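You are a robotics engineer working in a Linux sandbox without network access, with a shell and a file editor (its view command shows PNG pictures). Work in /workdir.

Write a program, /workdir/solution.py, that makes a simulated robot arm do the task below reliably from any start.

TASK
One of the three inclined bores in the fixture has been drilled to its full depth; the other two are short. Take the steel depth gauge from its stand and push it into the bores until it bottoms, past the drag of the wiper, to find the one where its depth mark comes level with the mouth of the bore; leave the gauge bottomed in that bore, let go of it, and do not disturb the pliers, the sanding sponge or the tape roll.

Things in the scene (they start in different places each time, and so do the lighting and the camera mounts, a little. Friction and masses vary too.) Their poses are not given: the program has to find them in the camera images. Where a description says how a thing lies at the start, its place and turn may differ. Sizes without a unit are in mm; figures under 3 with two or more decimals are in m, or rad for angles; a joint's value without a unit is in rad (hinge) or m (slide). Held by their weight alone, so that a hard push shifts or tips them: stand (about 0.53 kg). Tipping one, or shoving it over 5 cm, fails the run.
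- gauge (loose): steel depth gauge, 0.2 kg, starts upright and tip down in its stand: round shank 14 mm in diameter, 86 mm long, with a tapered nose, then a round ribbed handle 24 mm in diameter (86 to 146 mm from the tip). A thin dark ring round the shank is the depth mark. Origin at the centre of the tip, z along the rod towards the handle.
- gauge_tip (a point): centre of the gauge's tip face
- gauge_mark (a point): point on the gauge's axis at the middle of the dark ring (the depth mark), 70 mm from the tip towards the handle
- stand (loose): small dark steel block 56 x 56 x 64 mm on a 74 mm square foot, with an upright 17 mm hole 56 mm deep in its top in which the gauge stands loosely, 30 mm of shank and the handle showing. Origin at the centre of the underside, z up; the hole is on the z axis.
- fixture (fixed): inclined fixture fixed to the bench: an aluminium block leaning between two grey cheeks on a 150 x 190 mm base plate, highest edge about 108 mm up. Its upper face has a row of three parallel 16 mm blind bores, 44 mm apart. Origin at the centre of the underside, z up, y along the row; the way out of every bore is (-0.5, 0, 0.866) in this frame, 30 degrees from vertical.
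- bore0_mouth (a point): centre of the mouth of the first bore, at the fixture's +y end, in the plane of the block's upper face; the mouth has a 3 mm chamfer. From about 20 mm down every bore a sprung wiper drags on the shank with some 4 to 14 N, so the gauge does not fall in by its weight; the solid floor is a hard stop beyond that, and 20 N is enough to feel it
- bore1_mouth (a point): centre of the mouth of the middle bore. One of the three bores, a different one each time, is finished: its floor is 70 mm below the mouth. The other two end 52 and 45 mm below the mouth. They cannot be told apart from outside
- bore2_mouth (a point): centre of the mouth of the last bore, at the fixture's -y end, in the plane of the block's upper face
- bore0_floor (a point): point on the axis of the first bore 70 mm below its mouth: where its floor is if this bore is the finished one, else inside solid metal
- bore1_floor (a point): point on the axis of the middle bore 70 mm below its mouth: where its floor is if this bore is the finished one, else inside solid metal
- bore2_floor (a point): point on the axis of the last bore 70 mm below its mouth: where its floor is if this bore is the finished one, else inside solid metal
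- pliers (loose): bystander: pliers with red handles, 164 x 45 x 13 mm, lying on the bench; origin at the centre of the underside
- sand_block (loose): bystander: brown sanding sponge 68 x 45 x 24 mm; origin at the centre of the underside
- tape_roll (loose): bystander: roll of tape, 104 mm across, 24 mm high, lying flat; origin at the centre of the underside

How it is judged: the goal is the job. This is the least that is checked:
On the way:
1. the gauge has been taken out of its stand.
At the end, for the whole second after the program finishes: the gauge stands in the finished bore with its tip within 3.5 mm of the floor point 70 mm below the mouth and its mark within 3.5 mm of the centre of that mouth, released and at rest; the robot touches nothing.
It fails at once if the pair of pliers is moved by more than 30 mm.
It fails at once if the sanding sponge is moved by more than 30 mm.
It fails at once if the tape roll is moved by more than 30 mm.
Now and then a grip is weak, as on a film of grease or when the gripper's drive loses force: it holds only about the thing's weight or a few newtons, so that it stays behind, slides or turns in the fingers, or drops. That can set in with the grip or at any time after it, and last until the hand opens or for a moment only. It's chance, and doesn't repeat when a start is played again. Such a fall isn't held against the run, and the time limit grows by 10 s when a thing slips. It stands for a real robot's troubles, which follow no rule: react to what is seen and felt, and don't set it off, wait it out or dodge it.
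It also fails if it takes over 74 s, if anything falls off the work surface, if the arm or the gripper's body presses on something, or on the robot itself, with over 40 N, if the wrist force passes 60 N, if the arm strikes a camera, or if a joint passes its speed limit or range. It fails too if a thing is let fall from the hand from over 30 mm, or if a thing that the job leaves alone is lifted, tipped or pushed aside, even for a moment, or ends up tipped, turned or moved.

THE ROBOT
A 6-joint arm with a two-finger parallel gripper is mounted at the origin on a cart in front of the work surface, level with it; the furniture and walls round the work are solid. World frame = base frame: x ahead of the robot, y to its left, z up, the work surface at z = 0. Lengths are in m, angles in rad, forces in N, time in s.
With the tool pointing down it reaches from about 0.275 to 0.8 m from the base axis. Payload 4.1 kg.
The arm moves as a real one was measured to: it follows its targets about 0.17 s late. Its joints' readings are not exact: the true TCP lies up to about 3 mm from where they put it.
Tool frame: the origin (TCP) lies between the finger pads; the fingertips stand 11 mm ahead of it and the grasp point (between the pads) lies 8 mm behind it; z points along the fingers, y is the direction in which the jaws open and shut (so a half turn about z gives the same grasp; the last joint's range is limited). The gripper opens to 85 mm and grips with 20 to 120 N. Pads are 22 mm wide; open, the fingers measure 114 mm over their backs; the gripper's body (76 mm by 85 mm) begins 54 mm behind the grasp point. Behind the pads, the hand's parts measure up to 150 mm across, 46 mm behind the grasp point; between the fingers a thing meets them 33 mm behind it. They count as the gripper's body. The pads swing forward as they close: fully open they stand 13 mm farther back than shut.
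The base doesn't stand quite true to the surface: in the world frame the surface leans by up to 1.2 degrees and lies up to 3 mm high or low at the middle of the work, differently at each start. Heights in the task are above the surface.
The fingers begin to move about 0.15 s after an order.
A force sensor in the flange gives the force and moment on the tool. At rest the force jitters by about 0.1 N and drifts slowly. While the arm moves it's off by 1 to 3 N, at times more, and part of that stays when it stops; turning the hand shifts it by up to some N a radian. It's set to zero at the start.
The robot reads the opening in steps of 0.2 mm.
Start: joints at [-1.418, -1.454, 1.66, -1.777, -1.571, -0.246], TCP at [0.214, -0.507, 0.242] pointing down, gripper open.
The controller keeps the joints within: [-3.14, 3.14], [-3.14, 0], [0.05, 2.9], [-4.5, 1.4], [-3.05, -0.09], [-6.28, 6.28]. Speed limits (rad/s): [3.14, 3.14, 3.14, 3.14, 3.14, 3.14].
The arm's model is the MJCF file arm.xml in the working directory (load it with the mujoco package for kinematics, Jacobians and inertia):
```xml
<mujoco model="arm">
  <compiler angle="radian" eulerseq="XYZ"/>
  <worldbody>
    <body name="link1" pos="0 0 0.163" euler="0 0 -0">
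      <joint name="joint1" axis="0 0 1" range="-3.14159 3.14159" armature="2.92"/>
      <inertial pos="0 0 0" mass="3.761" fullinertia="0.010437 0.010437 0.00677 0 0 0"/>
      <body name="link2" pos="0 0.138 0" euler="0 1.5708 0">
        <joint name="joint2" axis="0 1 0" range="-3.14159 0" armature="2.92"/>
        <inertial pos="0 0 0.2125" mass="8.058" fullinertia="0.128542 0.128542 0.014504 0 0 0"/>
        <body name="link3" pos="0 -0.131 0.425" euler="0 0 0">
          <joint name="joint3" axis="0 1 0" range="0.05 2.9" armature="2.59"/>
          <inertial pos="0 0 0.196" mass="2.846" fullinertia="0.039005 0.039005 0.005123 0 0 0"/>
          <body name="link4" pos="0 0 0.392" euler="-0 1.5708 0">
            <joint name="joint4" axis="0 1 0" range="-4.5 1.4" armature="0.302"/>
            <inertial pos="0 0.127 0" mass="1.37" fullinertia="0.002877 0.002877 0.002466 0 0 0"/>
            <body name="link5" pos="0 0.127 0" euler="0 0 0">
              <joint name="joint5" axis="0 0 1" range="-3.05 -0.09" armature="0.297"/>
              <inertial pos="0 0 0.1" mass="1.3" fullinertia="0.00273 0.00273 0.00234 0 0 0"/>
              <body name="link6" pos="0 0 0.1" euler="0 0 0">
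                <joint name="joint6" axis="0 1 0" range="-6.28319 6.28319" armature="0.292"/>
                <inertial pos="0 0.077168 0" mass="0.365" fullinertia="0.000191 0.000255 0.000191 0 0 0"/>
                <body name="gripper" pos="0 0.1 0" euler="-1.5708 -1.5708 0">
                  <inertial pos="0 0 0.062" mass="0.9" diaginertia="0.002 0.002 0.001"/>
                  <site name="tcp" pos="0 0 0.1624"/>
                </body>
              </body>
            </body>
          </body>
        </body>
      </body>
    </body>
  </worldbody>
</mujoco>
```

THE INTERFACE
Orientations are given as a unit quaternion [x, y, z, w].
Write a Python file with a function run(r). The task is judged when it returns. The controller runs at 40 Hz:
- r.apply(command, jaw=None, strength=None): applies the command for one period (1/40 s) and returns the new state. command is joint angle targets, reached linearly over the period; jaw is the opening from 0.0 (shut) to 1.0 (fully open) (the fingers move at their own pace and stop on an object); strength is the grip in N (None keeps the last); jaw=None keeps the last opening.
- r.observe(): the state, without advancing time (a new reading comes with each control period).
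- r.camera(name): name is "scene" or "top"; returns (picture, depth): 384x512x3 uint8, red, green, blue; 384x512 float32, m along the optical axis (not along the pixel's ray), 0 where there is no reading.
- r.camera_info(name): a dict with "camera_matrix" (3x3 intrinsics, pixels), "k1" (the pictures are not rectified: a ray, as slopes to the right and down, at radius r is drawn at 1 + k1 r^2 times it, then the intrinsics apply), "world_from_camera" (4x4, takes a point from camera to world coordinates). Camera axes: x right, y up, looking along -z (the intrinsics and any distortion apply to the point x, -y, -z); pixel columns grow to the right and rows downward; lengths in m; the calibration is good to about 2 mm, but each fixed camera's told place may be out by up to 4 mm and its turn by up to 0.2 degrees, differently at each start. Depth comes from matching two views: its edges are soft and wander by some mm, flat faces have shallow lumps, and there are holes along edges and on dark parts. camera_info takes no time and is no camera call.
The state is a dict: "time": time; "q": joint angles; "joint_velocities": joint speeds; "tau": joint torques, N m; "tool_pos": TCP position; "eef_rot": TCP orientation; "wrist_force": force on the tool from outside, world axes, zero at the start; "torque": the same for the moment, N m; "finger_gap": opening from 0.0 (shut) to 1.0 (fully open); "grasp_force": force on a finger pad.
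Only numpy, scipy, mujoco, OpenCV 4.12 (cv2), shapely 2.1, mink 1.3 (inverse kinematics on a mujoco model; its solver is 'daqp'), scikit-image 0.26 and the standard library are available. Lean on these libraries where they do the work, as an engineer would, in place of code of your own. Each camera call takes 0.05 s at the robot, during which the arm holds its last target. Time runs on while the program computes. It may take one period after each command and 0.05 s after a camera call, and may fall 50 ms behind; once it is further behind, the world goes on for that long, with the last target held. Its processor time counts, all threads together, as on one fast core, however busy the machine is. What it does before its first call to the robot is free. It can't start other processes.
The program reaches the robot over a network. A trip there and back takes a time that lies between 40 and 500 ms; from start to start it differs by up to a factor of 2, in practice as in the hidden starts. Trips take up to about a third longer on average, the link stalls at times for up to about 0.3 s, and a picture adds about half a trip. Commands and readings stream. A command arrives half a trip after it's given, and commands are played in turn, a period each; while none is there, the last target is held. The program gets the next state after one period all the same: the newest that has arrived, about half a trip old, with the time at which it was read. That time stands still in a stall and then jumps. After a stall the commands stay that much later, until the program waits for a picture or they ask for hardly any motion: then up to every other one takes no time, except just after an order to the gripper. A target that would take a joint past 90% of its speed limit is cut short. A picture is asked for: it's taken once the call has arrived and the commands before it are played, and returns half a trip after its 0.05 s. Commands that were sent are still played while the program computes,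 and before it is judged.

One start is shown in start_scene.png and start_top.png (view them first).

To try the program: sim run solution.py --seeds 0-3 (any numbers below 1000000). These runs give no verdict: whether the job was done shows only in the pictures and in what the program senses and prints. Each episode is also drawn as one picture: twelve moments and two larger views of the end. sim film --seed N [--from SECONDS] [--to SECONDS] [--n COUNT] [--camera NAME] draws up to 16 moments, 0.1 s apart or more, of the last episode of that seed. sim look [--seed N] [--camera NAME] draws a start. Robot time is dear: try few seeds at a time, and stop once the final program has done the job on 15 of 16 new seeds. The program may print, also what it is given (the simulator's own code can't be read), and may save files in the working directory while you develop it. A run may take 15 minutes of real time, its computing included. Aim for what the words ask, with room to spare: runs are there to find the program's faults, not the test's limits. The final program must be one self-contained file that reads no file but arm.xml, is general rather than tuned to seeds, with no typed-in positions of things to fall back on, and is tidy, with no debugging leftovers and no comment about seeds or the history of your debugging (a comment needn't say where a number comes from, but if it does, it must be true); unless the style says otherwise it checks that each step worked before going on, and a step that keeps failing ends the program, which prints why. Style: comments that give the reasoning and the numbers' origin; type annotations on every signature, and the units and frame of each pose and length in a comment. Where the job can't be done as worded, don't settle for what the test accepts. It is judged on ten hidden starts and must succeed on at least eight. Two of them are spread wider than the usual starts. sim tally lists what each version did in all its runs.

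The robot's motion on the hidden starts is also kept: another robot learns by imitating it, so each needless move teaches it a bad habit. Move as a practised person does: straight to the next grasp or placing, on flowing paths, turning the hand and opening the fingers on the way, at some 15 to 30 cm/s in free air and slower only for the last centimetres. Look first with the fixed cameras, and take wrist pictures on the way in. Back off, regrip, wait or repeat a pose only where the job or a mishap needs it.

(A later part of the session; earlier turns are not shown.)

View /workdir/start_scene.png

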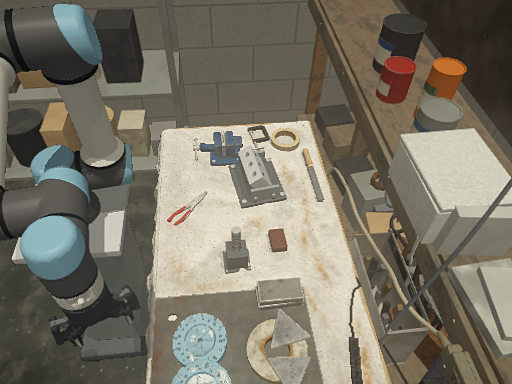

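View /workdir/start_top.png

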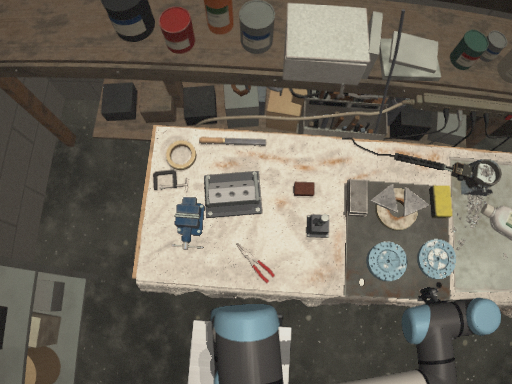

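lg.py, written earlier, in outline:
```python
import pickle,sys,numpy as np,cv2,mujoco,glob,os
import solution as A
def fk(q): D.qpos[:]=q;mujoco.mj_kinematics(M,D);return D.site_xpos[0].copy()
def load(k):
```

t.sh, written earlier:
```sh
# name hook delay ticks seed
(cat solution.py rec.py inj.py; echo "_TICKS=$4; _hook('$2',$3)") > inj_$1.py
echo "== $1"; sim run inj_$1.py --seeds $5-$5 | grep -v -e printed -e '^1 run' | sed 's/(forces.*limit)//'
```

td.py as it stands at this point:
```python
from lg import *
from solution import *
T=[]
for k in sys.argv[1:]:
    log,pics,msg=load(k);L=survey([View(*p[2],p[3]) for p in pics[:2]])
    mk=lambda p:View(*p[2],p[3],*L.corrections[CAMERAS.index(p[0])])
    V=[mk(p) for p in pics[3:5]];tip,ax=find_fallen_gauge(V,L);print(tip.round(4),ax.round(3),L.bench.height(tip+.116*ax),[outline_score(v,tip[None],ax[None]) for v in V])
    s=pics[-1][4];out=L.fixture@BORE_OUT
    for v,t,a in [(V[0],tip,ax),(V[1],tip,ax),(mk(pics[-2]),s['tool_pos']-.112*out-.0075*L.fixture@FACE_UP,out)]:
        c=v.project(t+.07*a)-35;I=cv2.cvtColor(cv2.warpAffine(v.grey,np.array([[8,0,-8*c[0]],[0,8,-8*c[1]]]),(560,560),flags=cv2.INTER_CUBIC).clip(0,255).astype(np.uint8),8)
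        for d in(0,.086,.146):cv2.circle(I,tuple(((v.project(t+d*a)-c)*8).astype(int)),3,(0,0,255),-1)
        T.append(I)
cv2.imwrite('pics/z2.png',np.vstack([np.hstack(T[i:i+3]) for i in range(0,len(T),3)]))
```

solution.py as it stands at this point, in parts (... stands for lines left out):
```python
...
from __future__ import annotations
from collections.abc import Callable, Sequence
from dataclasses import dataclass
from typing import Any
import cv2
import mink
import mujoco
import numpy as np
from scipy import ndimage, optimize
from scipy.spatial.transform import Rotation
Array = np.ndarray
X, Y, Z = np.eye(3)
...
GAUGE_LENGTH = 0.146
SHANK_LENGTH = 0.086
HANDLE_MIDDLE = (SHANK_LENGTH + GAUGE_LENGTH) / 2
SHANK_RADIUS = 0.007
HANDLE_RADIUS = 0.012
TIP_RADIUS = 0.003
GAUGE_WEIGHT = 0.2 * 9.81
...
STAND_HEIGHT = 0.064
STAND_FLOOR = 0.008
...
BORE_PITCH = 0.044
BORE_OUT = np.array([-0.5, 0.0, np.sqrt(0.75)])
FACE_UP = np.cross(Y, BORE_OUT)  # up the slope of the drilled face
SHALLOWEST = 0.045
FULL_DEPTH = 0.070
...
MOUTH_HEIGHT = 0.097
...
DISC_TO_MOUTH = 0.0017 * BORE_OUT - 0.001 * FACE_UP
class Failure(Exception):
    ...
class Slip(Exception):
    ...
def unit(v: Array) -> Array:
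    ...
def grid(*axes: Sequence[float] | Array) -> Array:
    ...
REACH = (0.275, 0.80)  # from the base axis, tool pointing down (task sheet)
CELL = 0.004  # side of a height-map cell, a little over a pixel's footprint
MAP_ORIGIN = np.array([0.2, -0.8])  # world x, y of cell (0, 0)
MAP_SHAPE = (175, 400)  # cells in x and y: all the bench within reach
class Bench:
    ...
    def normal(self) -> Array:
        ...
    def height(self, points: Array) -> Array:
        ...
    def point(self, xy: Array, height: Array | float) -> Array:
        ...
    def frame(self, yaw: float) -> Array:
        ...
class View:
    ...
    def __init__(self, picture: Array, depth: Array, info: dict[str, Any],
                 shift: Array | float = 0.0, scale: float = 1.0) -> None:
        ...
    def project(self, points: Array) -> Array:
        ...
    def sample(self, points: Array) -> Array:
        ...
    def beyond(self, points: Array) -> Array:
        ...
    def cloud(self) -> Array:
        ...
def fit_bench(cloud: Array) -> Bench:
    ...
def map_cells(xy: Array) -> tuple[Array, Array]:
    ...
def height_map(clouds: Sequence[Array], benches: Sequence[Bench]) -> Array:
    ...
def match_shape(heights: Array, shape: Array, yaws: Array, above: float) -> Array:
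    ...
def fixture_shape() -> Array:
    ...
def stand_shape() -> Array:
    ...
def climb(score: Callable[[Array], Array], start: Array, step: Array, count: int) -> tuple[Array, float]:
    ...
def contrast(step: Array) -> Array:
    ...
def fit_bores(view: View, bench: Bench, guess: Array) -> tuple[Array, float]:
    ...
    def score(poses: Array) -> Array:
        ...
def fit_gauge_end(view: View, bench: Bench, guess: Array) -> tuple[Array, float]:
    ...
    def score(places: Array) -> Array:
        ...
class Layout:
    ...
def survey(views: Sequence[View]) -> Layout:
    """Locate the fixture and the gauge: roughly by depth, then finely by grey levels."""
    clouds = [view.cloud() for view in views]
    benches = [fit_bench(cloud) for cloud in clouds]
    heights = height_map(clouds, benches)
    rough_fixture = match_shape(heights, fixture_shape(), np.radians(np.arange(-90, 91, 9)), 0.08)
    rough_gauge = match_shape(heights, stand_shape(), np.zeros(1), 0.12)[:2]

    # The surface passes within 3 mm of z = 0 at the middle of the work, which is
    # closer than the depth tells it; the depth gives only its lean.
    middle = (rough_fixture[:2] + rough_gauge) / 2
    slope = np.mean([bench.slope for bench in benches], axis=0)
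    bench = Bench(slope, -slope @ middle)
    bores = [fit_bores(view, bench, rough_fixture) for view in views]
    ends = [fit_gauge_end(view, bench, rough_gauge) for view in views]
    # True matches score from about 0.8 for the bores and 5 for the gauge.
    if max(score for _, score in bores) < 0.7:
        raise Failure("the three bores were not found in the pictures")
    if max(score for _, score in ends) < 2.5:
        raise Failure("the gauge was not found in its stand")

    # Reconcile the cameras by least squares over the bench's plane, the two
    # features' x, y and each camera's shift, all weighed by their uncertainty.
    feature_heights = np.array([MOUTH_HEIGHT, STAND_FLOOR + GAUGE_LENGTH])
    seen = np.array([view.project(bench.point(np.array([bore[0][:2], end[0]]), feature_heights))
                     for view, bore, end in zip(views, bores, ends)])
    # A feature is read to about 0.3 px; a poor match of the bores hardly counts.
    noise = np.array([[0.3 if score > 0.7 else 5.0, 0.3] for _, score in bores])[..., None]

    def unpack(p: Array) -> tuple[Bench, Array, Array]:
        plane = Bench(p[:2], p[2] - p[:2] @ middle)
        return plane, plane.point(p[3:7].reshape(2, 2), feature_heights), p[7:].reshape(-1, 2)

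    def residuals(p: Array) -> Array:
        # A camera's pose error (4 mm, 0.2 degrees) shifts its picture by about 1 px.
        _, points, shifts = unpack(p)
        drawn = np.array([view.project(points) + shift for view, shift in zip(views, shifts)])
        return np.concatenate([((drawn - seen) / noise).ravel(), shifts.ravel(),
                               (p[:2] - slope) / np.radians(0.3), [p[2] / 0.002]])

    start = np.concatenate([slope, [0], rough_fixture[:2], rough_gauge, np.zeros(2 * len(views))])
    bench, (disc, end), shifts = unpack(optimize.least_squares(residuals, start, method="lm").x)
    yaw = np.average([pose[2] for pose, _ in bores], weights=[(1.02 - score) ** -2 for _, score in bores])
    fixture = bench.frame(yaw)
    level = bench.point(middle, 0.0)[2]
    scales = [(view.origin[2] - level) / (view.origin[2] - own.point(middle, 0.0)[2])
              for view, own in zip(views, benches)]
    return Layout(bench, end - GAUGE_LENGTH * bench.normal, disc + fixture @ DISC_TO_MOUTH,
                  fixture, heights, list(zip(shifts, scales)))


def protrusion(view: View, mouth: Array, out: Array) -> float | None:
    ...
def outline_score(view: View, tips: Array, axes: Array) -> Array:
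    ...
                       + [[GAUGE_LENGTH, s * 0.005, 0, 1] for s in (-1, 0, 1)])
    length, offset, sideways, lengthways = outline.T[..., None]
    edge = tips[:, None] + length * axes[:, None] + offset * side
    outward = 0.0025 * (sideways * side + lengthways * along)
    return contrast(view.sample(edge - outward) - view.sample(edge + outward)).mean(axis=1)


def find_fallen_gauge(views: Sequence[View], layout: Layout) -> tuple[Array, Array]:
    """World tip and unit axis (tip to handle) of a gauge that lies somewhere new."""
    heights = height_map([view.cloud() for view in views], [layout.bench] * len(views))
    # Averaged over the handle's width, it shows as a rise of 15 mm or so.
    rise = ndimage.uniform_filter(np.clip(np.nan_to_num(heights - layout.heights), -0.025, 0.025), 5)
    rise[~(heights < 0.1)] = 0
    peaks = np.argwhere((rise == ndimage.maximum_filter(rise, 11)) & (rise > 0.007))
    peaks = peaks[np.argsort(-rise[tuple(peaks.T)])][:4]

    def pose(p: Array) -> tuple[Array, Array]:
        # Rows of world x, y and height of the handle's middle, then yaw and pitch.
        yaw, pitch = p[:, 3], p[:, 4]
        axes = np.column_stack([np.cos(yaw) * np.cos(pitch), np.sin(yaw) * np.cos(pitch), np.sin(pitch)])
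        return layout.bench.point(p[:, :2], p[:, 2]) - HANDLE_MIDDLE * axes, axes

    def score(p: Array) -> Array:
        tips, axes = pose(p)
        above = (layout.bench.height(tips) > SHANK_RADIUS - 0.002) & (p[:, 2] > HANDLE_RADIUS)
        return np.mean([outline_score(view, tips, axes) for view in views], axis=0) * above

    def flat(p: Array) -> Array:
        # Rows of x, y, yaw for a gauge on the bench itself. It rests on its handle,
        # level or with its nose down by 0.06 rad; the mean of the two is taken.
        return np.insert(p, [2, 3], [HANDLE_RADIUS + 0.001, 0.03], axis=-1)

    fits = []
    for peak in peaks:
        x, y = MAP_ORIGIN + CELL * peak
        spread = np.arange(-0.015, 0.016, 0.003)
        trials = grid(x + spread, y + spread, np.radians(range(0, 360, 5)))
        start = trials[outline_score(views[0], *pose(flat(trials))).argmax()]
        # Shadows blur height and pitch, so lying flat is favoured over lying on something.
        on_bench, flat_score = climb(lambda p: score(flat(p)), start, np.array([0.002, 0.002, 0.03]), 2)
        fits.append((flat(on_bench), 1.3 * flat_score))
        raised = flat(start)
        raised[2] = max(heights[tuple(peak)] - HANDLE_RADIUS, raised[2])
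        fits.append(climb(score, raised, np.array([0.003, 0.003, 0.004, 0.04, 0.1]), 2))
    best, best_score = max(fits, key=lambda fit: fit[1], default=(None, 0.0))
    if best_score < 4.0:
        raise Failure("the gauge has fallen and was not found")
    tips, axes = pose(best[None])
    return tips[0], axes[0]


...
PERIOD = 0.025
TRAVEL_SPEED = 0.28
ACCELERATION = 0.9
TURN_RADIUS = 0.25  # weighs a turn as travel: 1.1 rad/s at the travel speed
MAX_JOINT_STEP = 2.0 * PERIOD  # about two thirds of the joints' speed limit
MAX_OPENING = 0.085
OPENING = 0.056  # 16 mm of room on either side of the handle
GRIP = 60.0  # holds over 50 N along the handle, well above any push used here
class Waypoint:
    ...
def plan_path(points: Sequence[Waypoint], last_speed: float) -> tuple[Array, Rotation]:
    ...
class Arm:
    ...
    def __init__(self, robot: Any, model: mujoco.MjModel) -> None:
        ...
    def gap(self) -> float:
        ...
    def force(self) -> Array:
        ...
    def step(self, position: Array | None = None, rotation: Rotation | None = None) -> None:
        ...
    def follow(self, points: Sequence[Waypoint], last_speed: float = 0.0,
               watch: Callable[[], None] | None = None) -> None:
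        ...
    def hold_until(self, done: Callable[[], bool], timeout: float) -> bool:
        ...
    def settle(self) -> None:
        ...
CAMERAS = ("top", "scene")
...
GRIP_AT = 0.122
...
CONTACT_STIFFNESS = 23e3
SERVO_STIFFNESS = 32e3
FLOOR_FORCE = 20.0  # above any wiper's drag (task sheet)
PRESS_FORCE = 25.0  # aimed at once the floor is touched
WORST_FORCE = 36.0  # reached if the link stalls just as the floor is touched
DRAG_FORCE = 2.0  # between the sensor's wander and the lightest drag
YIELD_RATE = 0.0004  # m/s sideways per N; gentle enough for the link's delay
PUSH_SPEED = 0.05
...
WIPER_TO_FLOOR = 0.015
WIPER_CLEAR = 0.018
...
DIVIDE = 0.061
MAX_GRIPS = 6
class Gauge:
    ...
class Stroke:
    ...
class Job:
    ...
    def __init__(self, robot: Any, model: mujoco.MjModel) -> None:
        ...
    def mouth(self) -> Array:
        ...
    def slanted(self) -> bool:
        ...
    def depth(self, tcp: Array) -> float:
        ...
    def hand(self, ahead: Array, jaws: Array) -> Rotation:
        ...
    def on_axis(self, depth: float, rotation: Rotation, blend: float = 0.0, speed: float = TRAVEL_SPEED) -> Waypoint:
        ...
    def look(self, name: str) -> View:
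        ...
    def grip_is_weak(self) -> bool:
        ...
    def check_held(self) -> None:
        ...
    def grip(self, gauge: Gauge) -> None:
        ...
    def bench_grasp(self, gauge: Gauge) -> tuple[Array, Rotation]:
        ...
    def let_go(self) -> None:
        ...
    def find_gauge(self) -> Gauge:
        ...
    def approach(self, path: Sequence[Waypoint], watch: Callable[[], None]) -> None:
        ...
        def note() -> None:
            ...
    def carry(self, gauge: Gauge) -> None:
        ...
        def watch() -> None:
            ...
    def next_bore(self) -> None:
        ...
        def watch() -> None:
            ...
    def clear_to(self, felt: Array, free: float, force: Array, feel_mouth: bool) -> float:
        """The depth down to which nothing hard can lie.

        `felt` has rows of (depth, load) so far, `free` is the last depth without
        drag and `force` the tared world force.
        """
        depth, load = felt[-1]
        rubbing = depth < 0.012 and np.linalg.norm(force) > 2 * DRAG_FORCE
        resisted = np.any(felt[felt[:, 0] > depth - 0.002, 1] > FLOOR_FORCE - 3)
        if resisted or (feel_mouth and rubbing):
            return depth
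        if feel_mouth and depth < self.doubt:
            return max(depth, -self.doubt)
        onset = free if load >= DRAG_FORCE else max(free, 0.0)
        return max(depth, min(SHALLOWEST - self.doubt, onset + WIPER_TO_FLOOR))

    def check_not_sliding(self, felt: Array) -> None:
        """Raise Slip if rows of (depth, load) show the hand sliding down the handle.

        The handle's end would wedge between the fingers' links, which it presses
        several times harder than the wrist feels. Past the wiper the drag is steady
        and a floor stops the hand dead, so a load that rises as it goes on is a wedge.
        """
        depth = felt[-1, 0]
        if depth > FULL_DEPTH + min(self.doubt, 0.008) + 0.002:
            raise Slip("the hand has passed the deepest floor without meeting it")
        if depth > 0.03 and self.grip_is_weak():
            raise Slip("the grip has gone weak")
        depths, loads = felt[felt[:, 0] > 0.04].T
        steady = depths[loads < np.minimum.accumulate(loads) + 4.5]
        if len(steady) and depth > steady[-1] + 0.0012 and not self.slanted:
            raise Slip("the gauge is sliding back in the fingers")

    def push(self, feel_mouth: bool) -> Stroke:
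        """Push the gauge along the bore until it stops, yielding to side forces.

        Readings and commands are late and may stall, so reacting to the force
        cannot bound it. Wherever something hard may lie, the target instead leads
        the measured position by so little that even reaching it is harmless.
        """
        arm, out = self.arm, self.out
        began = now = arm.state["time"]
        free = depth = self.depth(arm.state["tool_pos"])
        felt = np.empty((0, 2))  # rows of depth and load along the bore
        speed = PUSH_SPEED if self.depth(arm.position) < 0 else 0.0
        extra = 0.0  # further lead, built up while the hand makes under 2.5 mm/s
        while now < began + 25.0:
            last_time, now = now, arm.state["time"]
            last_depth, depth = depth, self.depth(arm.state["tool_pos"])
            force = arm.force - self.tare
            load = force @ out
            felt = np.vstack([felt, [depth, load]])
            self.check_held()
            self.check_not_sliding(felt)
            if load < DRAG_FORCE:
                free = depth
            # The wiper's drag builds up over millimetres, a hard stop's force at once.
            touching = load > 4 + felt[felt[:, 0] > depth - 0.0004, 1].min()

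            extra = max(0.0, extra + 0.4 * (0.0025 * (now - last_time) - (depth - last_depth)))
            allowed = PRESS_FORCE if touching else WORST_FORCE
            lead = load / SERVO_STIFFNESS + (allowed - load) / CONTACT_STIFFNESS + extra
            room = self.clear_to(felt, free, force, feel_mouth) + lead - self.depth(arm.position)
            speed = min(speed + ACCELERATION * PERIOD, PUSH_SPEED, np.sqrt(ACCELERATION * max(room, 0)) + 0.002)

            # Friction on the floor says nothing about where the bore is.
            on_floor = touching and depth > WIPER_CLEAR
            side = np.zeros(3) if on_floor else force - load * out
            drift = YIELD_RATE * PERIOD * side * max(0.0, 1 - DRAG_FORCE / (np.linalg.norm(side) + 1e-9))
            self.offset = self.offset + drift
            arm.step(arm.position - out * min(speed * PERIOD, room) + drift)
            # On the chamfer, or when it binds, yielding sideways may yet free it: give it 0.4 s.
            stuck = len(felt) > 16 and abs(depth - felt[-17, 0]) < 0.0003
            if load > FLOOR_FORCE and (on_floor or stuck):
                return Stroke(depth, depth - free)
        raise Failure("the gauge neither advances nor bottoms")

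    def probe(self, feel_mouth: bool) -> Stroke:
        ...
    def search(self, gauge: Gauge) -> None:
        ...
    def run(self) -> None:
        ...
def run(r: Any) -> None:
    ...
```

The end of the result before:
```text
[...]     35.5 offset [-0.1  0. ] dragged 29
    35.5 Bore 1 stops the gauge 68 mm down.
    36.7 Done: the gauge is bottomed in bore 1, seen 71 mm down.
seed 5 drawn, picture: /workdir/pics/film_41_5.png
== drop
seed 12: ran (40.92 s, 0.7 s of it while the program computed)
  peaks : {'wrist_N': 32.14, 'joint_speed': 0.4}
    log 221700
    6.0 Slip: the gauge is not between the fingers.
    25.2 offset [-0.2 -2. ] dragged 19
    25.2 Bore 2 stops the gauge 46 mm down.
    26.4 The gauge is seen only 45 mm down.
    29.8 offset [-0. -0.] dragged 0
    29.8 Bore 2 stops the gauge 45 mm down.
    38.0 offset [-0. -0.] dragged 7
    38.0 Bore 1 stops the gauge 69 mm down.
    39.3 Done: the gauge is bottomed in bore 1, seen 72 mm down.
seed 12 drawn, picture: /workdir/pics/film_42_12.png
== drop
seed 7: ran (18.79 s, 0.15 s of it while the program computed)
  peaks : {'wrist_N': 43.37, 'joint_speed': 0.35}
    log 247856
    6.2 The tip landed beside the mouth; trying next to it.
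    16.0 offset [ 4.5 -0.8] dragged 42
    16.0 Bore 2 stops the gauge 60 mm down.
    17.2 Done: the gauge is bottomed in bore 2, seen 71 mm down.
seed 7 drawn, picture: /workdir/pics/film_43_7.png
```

```bash
cd /workdir; python - <<'E'
s=open('solution.py').read()
def rep(a,b):
    global s
    assert s.count(a)==1,a
    s=s.replace(a,b)
rep('''            if load < DRAG_FORCE:
                free = depth
''','''            # Once begun, a drag counts until it has fallen well below the threshold.
            if load < (DRAG_FORCE if free >= last_depth else 0.65 * DRAG_FORCE):
                free = depth
''')
rep('''        depth, load = felt[-1]
        rubbing''','''        depth = felt[-1, 0]
        rubbing''')
rep("onset = free if load >= DRAG_FORCE else max(free, 0.0)","onset = free if free < depth else max(free, 0.0)")
open('solution.py','w').write(s)
from lg import *
T=[]
for k in('221828','274066','225785','231336','276592','281410'):
    log,pics,_=load(k);L=A.survey([A.View(*p[2],p[3]) for p in pics[:2]]);c=A.View(*pics[1][2],pics[1][3]).project(L.stand_floor).astype(int)
    a,b=pics[1][2][0].mean(2),pics[-2][2][0].mean(2)
    T.append(cv2.resize(np.stack([a,a,b],-1).astype(np.uint8)[c[1]-45:c[1]+25,c[0]-35:c[0]+35],None,fx=4,fy=4,interpolation=0))
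cv2.imwrite('pics/z2.png',np.hstack(T))
E
sed -n '/^# -* job/,$p' solution.py
```

View /workdir/pics/z2.png

```text
# ----------------------------------------------------------------------- job

CAMERAS = ("top", "scene")
# The TCP's distance from the gauge's tip. The pads then cover the handle's last
# 35 mm, and it can slip back 17 mm before it meets the hand's body.
GRIP_AT = 0.122
# Pushing against a floor, measured: force per metre that the target is past the
# point of contact, and per metre that it is past the TCP's reading. In some
# postures the arm is only half as stiff.
CONTACT_STIFFNESS = 23e3
SERVO_STIFFNESS = 32e3
FLOOR_FORCE = 20.0  # above any wiper's drag (task sheet)
PRESS_FORCE = 25.0  # aimed at once the floor is touched
WORST_FORCE = 36.0  # reached if the link stalls just as the floor is touched
DRAG_FORCE = 2.0  # between the sensor's wander and the lightest drag
YIELD_RATE = 0.0004  # m/s sideways per N; gentle enough for the link's delay
PUSH_SPEED = 0.05
# Measured: the drag sets in 22 to 28 mm down and, on the way out, ends 27 to 32 mm
# down. So no floor is nearer than 17 mm to its onset, wherever the gauge is held.
WIPER_TO_FLOOR = 0.015
WIPER_CLEAR = 0.018
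# Midway between the 52 and 70 mm floors; a felt depth is good to 3 mm, a seen one to 5 mm.
DIVIDE = 0.061
MAX_GRIPS = 6


@dataclass
class Gauge:
    """Where the free gauge is."""

    tip: Array  # world
    axis: Array  # world unit vector from the tip to the handle
    place: str  # "stand", "bore" or "bench"


@dataclass
class Stroke:
    """What one push into a bore felt like."""

    depth: float  # at which it stopped, going by where the gauge should be in the hand
    dragged: float  # distance travelled against the wiper before that


class Job:
    """The task's steps and what has been learnt so far."""

    def __init__(self, robot: Any, model: mujoco.MjModel) -> None:
        self.robot = robot
        self.arm = Arm(robot, model)
        self.home = Waypoint(self.arm.position, self.arm.rotation)  # out of both cameras' way
        self.layout = survey([View(*robot.camera(name), robot.camera_info(name)) for name in CAMERAS])
        # World unit directions: out of the bores, up the face, along the row, up from the bench.
        self.out, self.face_up, self.row, self.up = np.array([BORE_OUT, FACE_UP, Y, Z]) @ self.layout.fixture.T
        # Bores are numbered -1, 0, 1 along the row and tried from the stand's side.
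        self.order = sorted((-1, 0, 1), key=lambda k: -k * (self.layout.stand_floor - self.layout.mouth) @ self.row)
        self.bore = self.order[0]
        self.short: set[int] = set()
        self.offset = np.zeros(3)  # world: felt sideways correction to the mouths
        self.tare = np.zeros(3)  # world force read with the gauge held free, in line with the bores
        self.tip = GRIP_AT * Z  # the held gauge's tip, tool frame
        self.axis = -Z  # the held gauge's axis from the tip to the handle, tool frame
        self.doubt = 0.0  # how far off a felt depth may be with this grip

    # Geometry and sensing

    @property
    def mouth(self) -> Array:
        """World mouth of the present bore, as felt."""
        return self.layout.mouth + self.bore * BORE_PITCH * self.row + self.offset

    @property
    def slanted(self) -> bool:
        """Whether the gauge is held across the fingers, as it is when taken from the bench."""
        return bool(self.axis @ Z > -0.9)

    def depth(self, tcp: Array) -> float:
        """Depth of the held gauge in the present bore for a world TCP position."""
        return float((self.mouth - tcp - self.arm.rotation.apply(self.tip)) @ self.out)

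    def hand(self, ahead: Array, jaws: Array) -> Rotation:
        """World-from-tool rotation with z ahead and y along +-jaws, whichever is the lesser turn."""
        y = unit(jaws - ahead * (jaws @ ahead))
        y *= np.copysign(1.0, y @ self.arm.rotation.apply(Y))
        return Rotation.from_matrix(np.column_stack([np.cross(y, ahead), y, ahead]))

    def on_axis(self, depth: float, rotation: Rotation, blend: float = 0.0, speed: float = TRAVEL_SPEED) -> Waypoint:
        """The waypoint that puts the held gauge's tip at a depth in the present bore."""
        return Waypoint(self.mouth - depth * self.out - rotation.apply(self.tip), rotation, blend, speed)

    def look(self, name: str) -> View:
        """A new picture, corrected as the survey found."""
        return View(*self.robot.camera(name), self.robot.camera_info(name),
                    *self.layout.corrections[CAMERAS.index(name)])

    def grip_is_weak(self) -> bool:
        """Whether the gripper's drive has lost force."""
        return self.arm.state["grasp_force"] < GRIP / 2

    def check_held(self) -> None:
        """Raise Slip if the jaws have closed past the handle."""
        if self.arm.gap < 1.5 * HANDLE_RADIUS:
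            raise Slip("the gauge is not between the fingers")

    # Taking the gauge and letting it go

    def grip(self, gauge: Gauge) -> None:
        """Go to the handle and close on it."""
        arm = self.arm
        if gauge.place == "bench":
            position, rotation = self.bench_grasp(gauge)
        else:
            # With the jaws in the plane of the tilt, the gauge's weight rests on
            # a pad and does not turn it in the fingers.
            position = gauge.tip + GRIP_AT * gauge.axis
            rotation = self.hand(-gauge.axis, self.layout.fixture[:, 0])
        back = -rotation.apply(Z)
        path = [Waypoint(position, rotation, speed=0.15)]
        aside = np.linalg.norm(np.cross(arm.position - position, back))
        if gauge.place == "bench":
            path.insert(0, Waypoint(position + 0.05 * back, rotation, 0.02))
            path.insert(0, Waypoint(position + 0.05 * back + 0.16 * self.up, rotation, 0.08))
        elif aside > 0.01:
            # The fingertips are level with the handle's end 35 mm out.
            path.insert(0, Waypoint(position + 0.10 * back, rotation, 0.05))
        arm.opening = OPENING
        arm.follow(path)
        if gauge.place == "bore":
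            self.tare = arm.force - GAUGE_WEIGHT * Z
        # The fingers start 0.15 s late, by when the arm has caught up.
        arm.opening = 0.0
        self.tip = rotation.inv().apply(gauge.tip - position)
        self.axis = rotation.inv().apply(gauge.axis)
        closed = arm.hold_until(lambda: not self.grip_is_weak() or arm.gap < HANDLE_RADIUS, 1.5)
        self.check_held()
        if not closed or arm.gap > 2.5 * HANDLE_RADIUS:
            raise Slip("the fingers did not close firmly on the handle")

    def bench_grasp(self, gauge: Gauge) -> tuple[Array, Rotation]:
        """World TCP position and rotation for taking a lying gauge.

        The fingers lean towards the tip, at 60 degrees to the gauge, so that the
        hand need lean only 30 degrees the other way when the gauge is in a bore.
        """
        jaws = unit(np.cross(gauge.axis, self.up))
        over = np.cross(jaws, gauge.axis)
        rotation = self.hand(-0.5 * gauge.axis - np.sqrt(0.75) * over, jaws)
        # The pads' lowest corner is 15 mm under the TCP, so 4.5 mm off the bench.
        position = gauge.tip + HANDLE_MIDDLE * gauge.axis + 0.0075 * over
        fingers = grid([-0.011, 0.011], [-0.04, -0.028, 0.028, 0.04], [0.005, -0.02])
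        body = grid([-0.038, 0, 0.038], np.linspace(-0.075, 0.075, 7), [-0.054])
        points = position + rotation.apply(np.vstack([fingers, body]))
        # The map's lumps reach about 12 mm.
        if np.any(self.layout.heights[map_cells(points[:, :2])] > self.layout.bench.height(points) + 0.012):
            raise Failure("the gauge has fallen where the fingers have no room")
        return position, rotation

    def let_go(self) -> None:
        """Open the fingers and draw them back until the camera sees past them."""
        arm = self.arm
        held = arm.gap > 1.5 * HANDLE_RADIUS
        arm.opening = OPENING
        if not arm.hold_until(lambda: arm.gap > 2.4 * HANDLE_RADIUS, 2.0):
            raise Failure("the fingers do not open")
        back = arm.position - (0.07 if held else 0.02) * arm.rotation.apply(Z)
        arm.follow([Waypoint(back, arm.rotation)])
        arm.settle()

    def find_gauge(self) -> Gauge:
        """Look for the free gauge in the bores, then in the stand, then anywhere."""
        layout, view = self.layout, self.look("scene")
        for bore in sorted(self.order, key=lambda k: k != self.bore):
            mouth = layout.mouth + bore * BORE_PITCH * self.row
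            length = protrusion(view, mouth, self.out)
            if length is not None:
                self.bore = bore
                return Gauge(self.mouth - (GAUGE_LENGTH - length) * self.out, self.out, "bore")
        if protrusion(view, layout.stand_floor + (STAND_HEIGHT - STAND_FLOOR) * self.up, self.up) is not None:
            # The gauge is loose in the stand and may have come to rest leaning.
            end, _ = fit_gauge_end(view, layout.bench, layout.stand_floor[:2])
            axis = unit(layout.bench.point(end, STAND_FLOOR + GAUGE_LENGTH) - layout.stand_floor)
            return Gauge(layout.stand_floor, axis, "stand")
        # The arm hides the bench from the top camera.
        clear = self.arm.position + max(self.home.position[2] - self.arm.position[2], 0.02) * Z
        self.arm.follow([Waypoint(clear, self.arm.rotation, 0.04), self.home])
        self.arm.settle()
        return Gauge(*find_fallen_gauge([self.look(name) for name in CAMERAS], layout), "bench")

    # Moving the held gauge

    def approach(self, path: Sequence[Waypoint], watch: Callable[[], None]) -> None:
        """Follow a path that ends just short of a mouth, taring the force on the way in."""
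        readings = []

        def note() -> None:
            self.check_held()
            watch()
            readings.append(self.arm.force)

        self.arm.follow(path, PUSH_SPEED, note)
        self.tare = np.median(readings[-10:], axis=0)

    def carry(self, gauge: Gauge) -> None:
        """Lift the gauge from the stand or the bench and bring it to the present bore."""
        arm, start = self.arm, self.arm.position

        def watch() -> None:
            # A grip that fails before the tip has left the stand is best renewed there.
            if self.grip_is_weak() and np.linalg.norm(arm.position - start) < STAND_HEIGHT - STAND_FLOOR:
                arm.follow([Waypoint(start, arm.rotation, speed=0.1)])
                arm.settle()
                raise Slip("the grip has gone weak")

        if self.slanted:
            # The hand comes to lean over the block's ridge.
            rotation = Rotation.align_vectors([self.out, -self.face_up], [self.axis, Z], [np.inf, 1])[0]
            path = [Waypoint(start + 0.24 * self.up, arm.rotation, 0.06), self.on_axis(-0.11, rotation, 0.05)]
        else:
            # Straight for 80 mm, out of the 56 mm hole; the tip then passes over
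            # the fixture's 108 mm ridge with 30 mm to spare.
            rotation = self.hand(-self.out, self.face_up)
            path = [Waypoint(start + 0.14 * gauge.axis, arm.rotation, 0.06), self.on_axis(-0.06, rotation, 0.03)]
        self.approach([*path, self.on_axis(-0.01 - self.doubt, rotation, speed=0.1)], watch)

    def next_bore(self) -> None:
        """Pull the gauge out of a short bore and bring it to the next one."""
        arm, last = self.arm, self.bore
        dragging: set[float] = set()  # times of the readings with drag where there should be none

        def watch() -> None:
            if 0 < self.depth(arm.state["tool_pos"]) < WIPER_CLEAR and (arm.force - self.tare) @ self.out < -DRAG_FORCE:
                dragging.add(arm.state["time"])
            if len(dragging) > 1:
                # The hand has slid up the handle, and the tip may still be in the bore.
                self.bore = last
                arm.follow([self.on_axis(self.depth(arm.position), arm.rotation)])
                self.doubt = 0.03
                self.push(feel_mouth=False)
                raise Slip("the gauge slid in the fingers on the way out")

        path = [self.on_axis(-0.026, arm.rotation, 0.014, speed=0.12)]
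        self.bore = next(k for k in self.order if k not in self.short)
        path += [self.on_axis(-0.026, arm.rotation, 0.014), self.on_axis(-0.008, arm.rotation, speed=0.08)]
        self.approach(path, watch)

    def clear_to(self, felt: Array, free: float, force: Array, feel_mouth: bool) -> float:
        """The depth down to which nothing hard can lie.

        `felt` has rows of (depth, load) so far, `free` is the last depth without
        drag and `force` the tared world force.
        """
        depth = felt[-1, 0]
        rubbing = depth < 0.012 and np.linalg.norm(force) > 2 * DRAG_FORCE
        resisted = np.any(felt[felt[:, 0] > depth - 0.002, 1] > FLOOR_FORCE - 3)
        if resisted or (feel_mouth and rubbing):
            return depth
        if feel_mouth and depth < self.doubt:
            return max(depth, -self.doubt)
        onset = free if free < depth else max(free, 0.0)
        return max(depth, min(SHALLOWEST - self.doubt, onset + WIPER_TO_FLOOR))

    def check_not_sliding(self, felt: Array) -> None:
        """Raise Slip if rows of (depth, load) show the hand sliding down the handle.

        The handle's end would wedge between the fingers' links, which it presses
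        several times harder than the wrist feels. Past the wiper the drag is steady
        and a floor stops the hand dead, so a load that rises as it goes on is a wedge.
        """
        depth = felt[-1, 0]
        if depth > FULL_DEPTH + min(self.doubt, 0.008) + 0.002:
            raise Slip("the hand has passed the deepest floor without meeting it")
        if depth > 0.03 and self.grip_is_weak():
            raise Slip("the grip has gone weak")
        depths, loads = felt[felt[:, 0] > 0.04].T
        steady = depths[loads < np.minimum.accumulate(loads) + 4.5]
        if len(steady) and depth > steady[-1] + 0.0012 and not self.slanted:
            raise Slip("the gauge is sliding back in the fingers")

    def push(self, feel_mouth: bool) -> Stroke:
        """Push the gauge along the bore until it stops, yielding to side forces.

        Readings and commands are late and may stall, so reacting to the force
        cannot bound it. Wherever something hard may lie, the target instead leads
        the measured position by so little that even reaching it is harmless.
        """
        arm, out = self.arm, self.out
        began = now = arm.state["time"]
        free = depth = self.depth(arm.state["tool_pos"])
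        felt = np.empty((0, 2))  # rows of depth and load along the bore
        speed = PUSH_SPEED if self.depth(arm.position) < 0 else 0.0
        extra = 0.0  # further lead, built up while the hand makes under 2.5 mm/s
        while now < began + 25.0:
            last_time, now = now, arm.state["time"]
            last_depth, depth = depth, self.depth(arm.state["tool_pos"])
            force = arm.force - self.tare
            load = force @ out
            felt = np.vstack([felt, [depth, load]])
            self.check_held()
            self.check_not_sliding(felt)
            # Once begun, a drag counts until it has fallen well below the threshold.
            if load < (DRAG_FORCE if free >= last_depth else 0.65 * DRAG_FORCE):
                free = depth
            # The wiper's drag builds up over millimetres, a hard stop's force at once.
            touching = load > 4 + felt[felt[:, 0] > depth - 0.0004, 1].min()

            extra = max(0.0, extra + 0.4 * (0.0025 * (now - last_time) - (depth - last_depth)))
            allowed = PRESS_FORCE if touching else WORST_FORCE
            lead = load / SERVO_STIFFNESS + (allowed - load) / CONTACT_STIFFNESS + extra
            room = self.clear_to(felt, free, force, feel_mouth) + lead - self.depth(arm.position)
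            speed = min(speed + ACCELERATION * PERIOD, PUSH_SPEED, np.sqrt(ACCELERATION * max(room, 0)) + 0.002)

            # Friction on the floor says nothing about where the bore is.
            on_floor = touching and depth > WIPER_CLEAR
            side = np.zeros(3) if on_floor else force - load * out
            drift = YIELD_RATE * PERIOD * side * max(0.0, 1 - DRAG_FORCE / (np.linalg.norm(side) + 1e-9))
            self.offset = self.offset + drift
            arm.step(arm.position - out * min(speed * PERIOD, room) + drift)
            # On the chamfer, or when it binds, yielding sideways may yet free it: give it 0.4 s.
            stuck = len(felt) > 16 and abs(depth - felt[-17, 0]) < 0.0003
            if load > FLOOR_FORCE and (on_floor or stuck):
                return Stroke(depth, depth - free)
        raise Failure("the gauge neither advances nor bottoms")

    def probe(self, feel_mouth: bool) -> Stroke:
        """Bottom the gauge in the present bore, feeling for the mouth if the tip lands beside it."""
        arm, centre = self.arm, self.offset
        # Nose and chamfer catch up to about 8 mm of error.
        turns = np.radians([0, 180, 90, 270, 45, 225, 135, 315])
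        for turn in [*turns, None]:
            stroke = self.push(feel_mouth)
            if not feel_mouth or stroke.depth > self.doubt + 0.005 or stroke.dragged > WIPER_TO_FLOOR:
                return stroke
            lifted = self.on_axis(stroke.depth - 0.008, arm.rotation, 0.003)
            if turn is None:
                arm.follow([lifted])
                break
            print("The tip landed beside the mouth; trying next to it.")
            self.offset = centre + 0.009 * (np.cos(turn) * self.face_up + np.sin(turn) * self.row)
            arm.follow([lifted, self.on_axis(stroke.depth - 0.008, arm.rotation)], watch=self.check_held)
            arm.settle()
        raise Failure("the mouth of the bore was not found")

    # The whole task

    def search(self, gauge: Gauge) -> None:
        """Take the gauge and try bores until one does not plainly feel short."""
        self.grip(gauge)
        if gauge.place != "bore":
            self.bore = next(k for k in self.order if k not in self.short)
            self.carry(gauge)
        feel_mouth = gauge.place != "bore"
        while True:
            if self.bore in self.short:
                self.next_bore()
            stroke = self.probe(feel_mouth)
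            feel_mouth = False
            print(f"Bore {1 - self.bore} stops the gauge {1000 * stroke.depth:.0f} mm down.")
            # A short bore drags for 30 mm at most and the finished one for over 40.
            plainly_short = SHALLOWEST - self.doubt - 0.002 < stroke.depth < DIVIDE and stroke.dragged < 0.037
            # A slanted grip is changed for a straight one here, where the bore holds the gauge.
            if not plainly_short or self.slanted:
                return
            self.short.add(self.bore)
            if len(self.short) == len(self.order):
                # One of the three verdicts is wrong: start afresh with a new grip.
                self.short.clear()
                return

    def run(self) -> None:
        """Search, let go and check by sight; grip again for as long as that is needed."""
        gauge = Gauge(self.layout.stand_floor, self.up, "stand")
        for _ in range(MAX_GRIPS):
            self.doubt = 0.004 if gauge.place == "stand" else 0.008
            try:
                self.search(gauge)
                bottomed = True
            except Slip as slip:
                print(f"Slip: {slip}.")
                bottomed = False
            self.let_go()
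            if self.slanted or np.linalg.norm(self.offset) > 0.005:
                self.offset = np.zeros(3)  # mostly that grip's own error, not the cameras'
            gauge = self.find_gauge()
            if not bottomed or gauge.place != "bore":
                continue
            seen = (self.mouth - gauge.tip) @ self.out
            if seen > DIVIDE:
                print(f"Done: the gauge is bottomed in bore {1 - self.bore}, seen {1000 * seen:.0f} mm down.")
                return
            print(f"The gauge is seen only {1000 * seen:.0f} mm down.")
        raise Failure(f"the gauge is not in the finished bore after {MAX_GRIPS} grips")


def run(r: Any) -> None:
    """Do the task with the robot `r`, or print why it could not be done."""
    model = mujoco.MjModel.from_xml_path("arm.xml")
    try:
        Job(r, model).run()
    except Failure as failure:
        print(f"Stopped: {failure}.")
```

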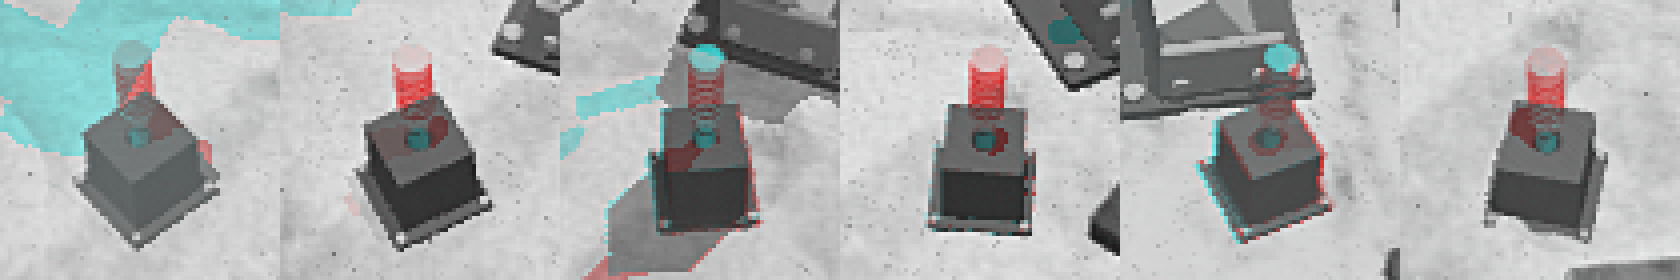

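```bash
cd /workdir; python - <<'E'
s=open('solution.py').read()
def rep(a,b):
    global s
    assert s.count(a)==1,a
    s=s.replace(a,b)
rep('''    # A feature is read to about 0.3 px; a poor match of the bores hardly counts.
    noise = np.array([[0.3 if score > 0.7 else 5.0, 0.3] for _, score in bores])[..., None]
''','''    # A good match is read to about 0.3 px; the poorer it is, the less it counts.
    noise = 0.3 + np.array([[15 * max(0.0, 0.85 - bore[1]), 2 * max(0.0, 4.5 - end[1])]
                            for bore, end in zip(bores, ends)])[..., None]
''')
rep('''            # A grip that fails before the tip has left the stand is best renewed there.
            if self.grip_is_weak() and np.linalg.norm(arm.position - start) < STAND_HEIGHT - STAND_FLOOR:
                arm.follow([Waypoint(start, arm.rotation, speed=0.1)])
                arm.settle()
                raise Slip("the grip has gone weak")
''','''            # A weak grip is renewed at once while the gauge has hardly risen; higher
            # up, letting go would drop it, so it is carried on for as long as it holds.
            if self.grip_is_weak() and np.linalg.norm(arm.position - start) < 0.02:
                raise Slip("the grip has gone weak")
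''')
rep('''        # The fingers start 0.15 s late, by when the arm has caught up.
''','''        # The fingers take some 0.35 s to reach the handle, by when the arm has caught up.
''')
rep('''        closed = arm.hold_until(lambda: not self.grip_is_weak() or arm.gap < HANDLE_RADIUS, 1.5)
        self.check_held()
        if not closed or''','''        arm.hold_until(lambda: arm.state["grasp_force"] > 10 or arm.gap < HANDLE_RADIUS, 1.5)
        self.check_held()
        firm = arm.hold_until(lambda: not self.grip_is_weak(), 0.4)
        if not firm or''')
a=s.index("    def find_gauge(self)");b=s.index("    # Moving the held gauge")
s=s[:a]+'''    def find_standing_gauge(self, view: View) -> Gauge | None:
        """The gauge, if the scene camera's view shows it in a bore or in the stand."""
        layout = self.layout
        for bore in sorted(self.order, key=lambda k: k != self.bore):
            length = protrusion(view, layout.mouth + bore * BORE_PITCH * self.row, self.out)
            if length is not None:
                self.bore = bore
                return Gauge(self.mouth - (GAUGE_LENGTH - length) * self.out, self.out, "bore")
        if protrusion(view, layout.stand_floor + (STAND_HEIGHT - STAND_FLOOR) * self.up, self.up) is None:
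            return None
        # The gauge is loose in the stand and may have come to rest leaning.
        end, _ = fit_gauge_end(view, layout.bench, layout.stand_floor[:2])
        axis = unit(layout.bench.point(end, STAND_FLOOR + GAUGE_LENGTH) - layout.stand_floor)
        return Gauge(layout.stand_floor, axis, "stand")

    def find_gauge(self) -> Gauge:
        """Look for the free gauge from here, and failing that with the arm out of the way."""
        arm = self.arm
        gauge = self.find_standing_gauge(self.look("scene"))
        if gauge is not None:
            return gauge
        clear = arm.position + max(self.home.position[2] - arm.position[2], 0.02) * Z
        arm.follow([Waypoint(clear, arm.rotation, 0.04), self.home])
        arm.settle()
        top, scene = (self.look(name) for name in CAMERAS)
        return self.find_standing_gauge(scene) or Gauge(*find_fallen_gauge([top, scene], self.layout), "bench")

'''+s[b:]
rep('''        def watch() -> None:
            if 0 < self.depth(arm.state["tool_pos"]) < WIPER_CLEAR and (arm.force - self.tare) @ self.out < -DRAG_FORCE:
                dragging.add(arm.state["time"])
            if len(dragging) > 1:
                # The hand has slid up the handle, and the tip may still be in the bore.
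''','''        def watch() -> None:
            if self.grip_is_weak() and self.depth(arm.position) > WIPER_HOLDS:
                raise Slip("the grip has gone weak")
            pull = (self.tare - arm.force) @ self.out
            if 0 < self.depth(arm.state["tool_pos"]) < WIPER_CLEAR and pull > DRAG_FORCE:
                dragging.add(arm.state["time"])
            if len(dragging) > 1:
                # The hand has slid up the handle, by as much as 30 mm, and the tip
                # may still be in the bore: put the gauge back before letting go.
''')
rep("if depth > 0.03 and self.grip_is_weak()","if depth > WIPER_HOLDS and self.grip_is_weak()")
rep('''WIPER_CLEAR = 0.018
''','''WIPER_CLEAR = 0.018  # no drag above this depth
WIPER_HOLDS = 0.030  # below this depth the gauge can be let go
''')
rep('''        # Nose and chamfer catch up to about 8 mm of error.
        turns = np.radians([0, 180, 90, 270, 45, 225, 135, 315])
        for turn in [*turns, None]:
            stroke = self.push(feel_mouth)
            if not feel_mouth or stroke.depth > self.doubt + 0.005 or stroke.dragged > WIPER_TO_FLOOR:
                return stroke
            lifted = self.on_axis(stroke.depth - 0.008, arm.rotation, 0.003)
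            if turn is None:
                arm.follow([lifted])
                break
''','''        turns = list(np.radians([0, 180, 90, 270, 45, 225, 135, 315]))
        while True:
            stroke = self.push(feel_mouth)
            if not feel_mouth or stroke.depth > self.doubt + 0.005 or stroke.dragged > WIPER_TO_FLOOR:
                return stroke
            lifted = self.on_axis(stroke.depth - 0.008, arm.rotation, 0.003)
            if not turns:
                arm.follow([lifted])
                raise Failure("the mouth of the bore was not found")
            # Nose and chamfer catch up to about 8 mm of error, so one ring of tries will do.
            turn = turns.pop(0)
''')
rep('''            arm.settle()
        raise Failure("the mouth of the bore was not found")
''','''            arm.settle()
''')
rep('''def find_fallen_gauge(views: Sequence[View], layout: Layout) -> tuple[Array, Array]:
    """World tip and unit axis (tip to handle) of a gauge that lies somewhere new."""''','''def find_fallen_gauge(views: Sequence[View], layout: Layout) -> tuple[Array, Array]:
    """World tip and unit axis (tip to handle) of a gauge that lies somewhere new; top view first."""''')
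open('solution.py','w').write(s)
E
awk 'length>120{print FILENAME": "FNR}' solution.py; bash t.sh liftlost carry 0 24 3; bash t.sh outpart next_bore 0 8 4
```

```text
== liftlost
seed 3: ran (18.8 s, 0.11 s of it while the program computed)
  peaks : {'wrist_N': 25.45, 'joint_speed': 0.26}
    log 231336
    4.2 Slip: the gauge is not between the fingers.
    16.0 offset [-0.1 -0. ] dragged 28
    16.0 Bore 2 stops the gauge 70 mm down.
    17.2 Done: the gauge is bottomed in bore 2, seen 69 mm down.
seed 3 drawn, picture: /workdir/pics/film_44_3.png
== outpart
seed 4: ran (35.03 s, 0.15 s of it while the program computed)
  peaks : {'wrist_N': 24.47, 'joint_speed': 0.35}
    log 276592
    11.0 offset [ 0.6 -0.7] dragged 27
    11.0 Bore 2 stops the gauge 55 mm down.
    18.5 Slip: the gauge slid in the fingers on the way out.
    24.3 offset [ 2.6 -0.7] dragged 18
    24.3 Bore 1 stops the gauge 43 mm down.
    32.3 offset [ 3.  -0.5] dragged 43
    32.3 Bore 0 stops the gauge 68 mm down.
    33.5 Done: the gauge is bottomed in bore 0, seen 69 mm down.
seed 4 drawn, picture: /workdir/pics/film_45_4.png
```

```bash
cd /workdir; sim run solution.py --seeds 100-107 | grep -v -e printed -e drawn | sed 's/(forces.*limit)//'
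```

```text
seed 100: ran (19.15 s, 0.15 s of it while the program computed)
  peaks : {'wrist_N': 29.31, 'joint_speed': 0.32}
    Bore 2 stops the gauge 43 mm down.
    Bore 1 stops the gauge 68 mm down.
    Done: the gauge is bottomed in bore 1, seen 72 mm down.
seed 101: ran (18.14 s, 0.13 s of it while the program computed)
  peaks : {'wrist_N': 37.37, 'joint_speed': 0.33}
    Slip: the gauge is not between the fingers.
    Bore 2 stops the gauge 69 mm down.
    Done: the gauge is bottomed in bore 2, seen 72 mm down.
seed 102: ran (20.07 s, 0.15 s of it while the program computed)
  peaks : {'wrist_N': 29.58, 'joint_speed': 0.31}
    Bore 2 stops the gauge 53 mm down.
    Bore 1 stops the gauge 70 mm down.
    Done: the gauge is bottomed in bore 1, seen 73 mm down.
seed 103: ran (24.8 s, 0.13 s of it while the program computed)
  peaks : {'wrist_N': 38.31, 'joint_speed': 0.3}
    Bore 2 stops the gauge 47 mm down.
    Bore 1 stops the gauge 54 mm down.
    Bore 0 stops the gauge 72 mm down.
    Done: the gauge is bottomed in bore 0, seen 67 mm down.
seed 104: ran (15.79 s, 0.14 s of it while the program computed)
  peaks : {'wrist_N': 35.28, 'joint_speed': 0.31}
    Bore 2 stops the gauge 70 mm down.
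    Done: the gauge is bottomed in bore 2, seen 74 mm down.
seed 105: ran (20.25 s, 0.13 s of it while the program computed)
  peaks : {'wrist_N': 26.28, 'joint_speed': 0.28}
    Slip: the gauge is sliding back in the fingers.
    Bore 2 stops the gauge 70 mm down.
    Done: the gauge is bottomed in bore 2, seen 69 mm down.
seed 106: ran (20.71 s, 0.14 s of it while the program computed)
  peaks : {'wrist_N': 35.12, 'joint_speed': 0.35}
    Bore 2 stops the gauge 54 mm down.
    Bore 1 stops the gauge 72 mm down.
    Done: the gauge is bottomed in bore 1, seen 73 mm down.
seed 107: ran (17.12 s, 0.13 s of it while the program computed)
  peaks : {'wrist_N': 28.01, 'joint_speed': 0.35}
    Bore 2 stops the gauge 45 mm down.
    Bore 1 stops the gauge 69 mm down.
    Done: the gauge is bottomed in bore 1, seen 65 mm down.
8 run
```

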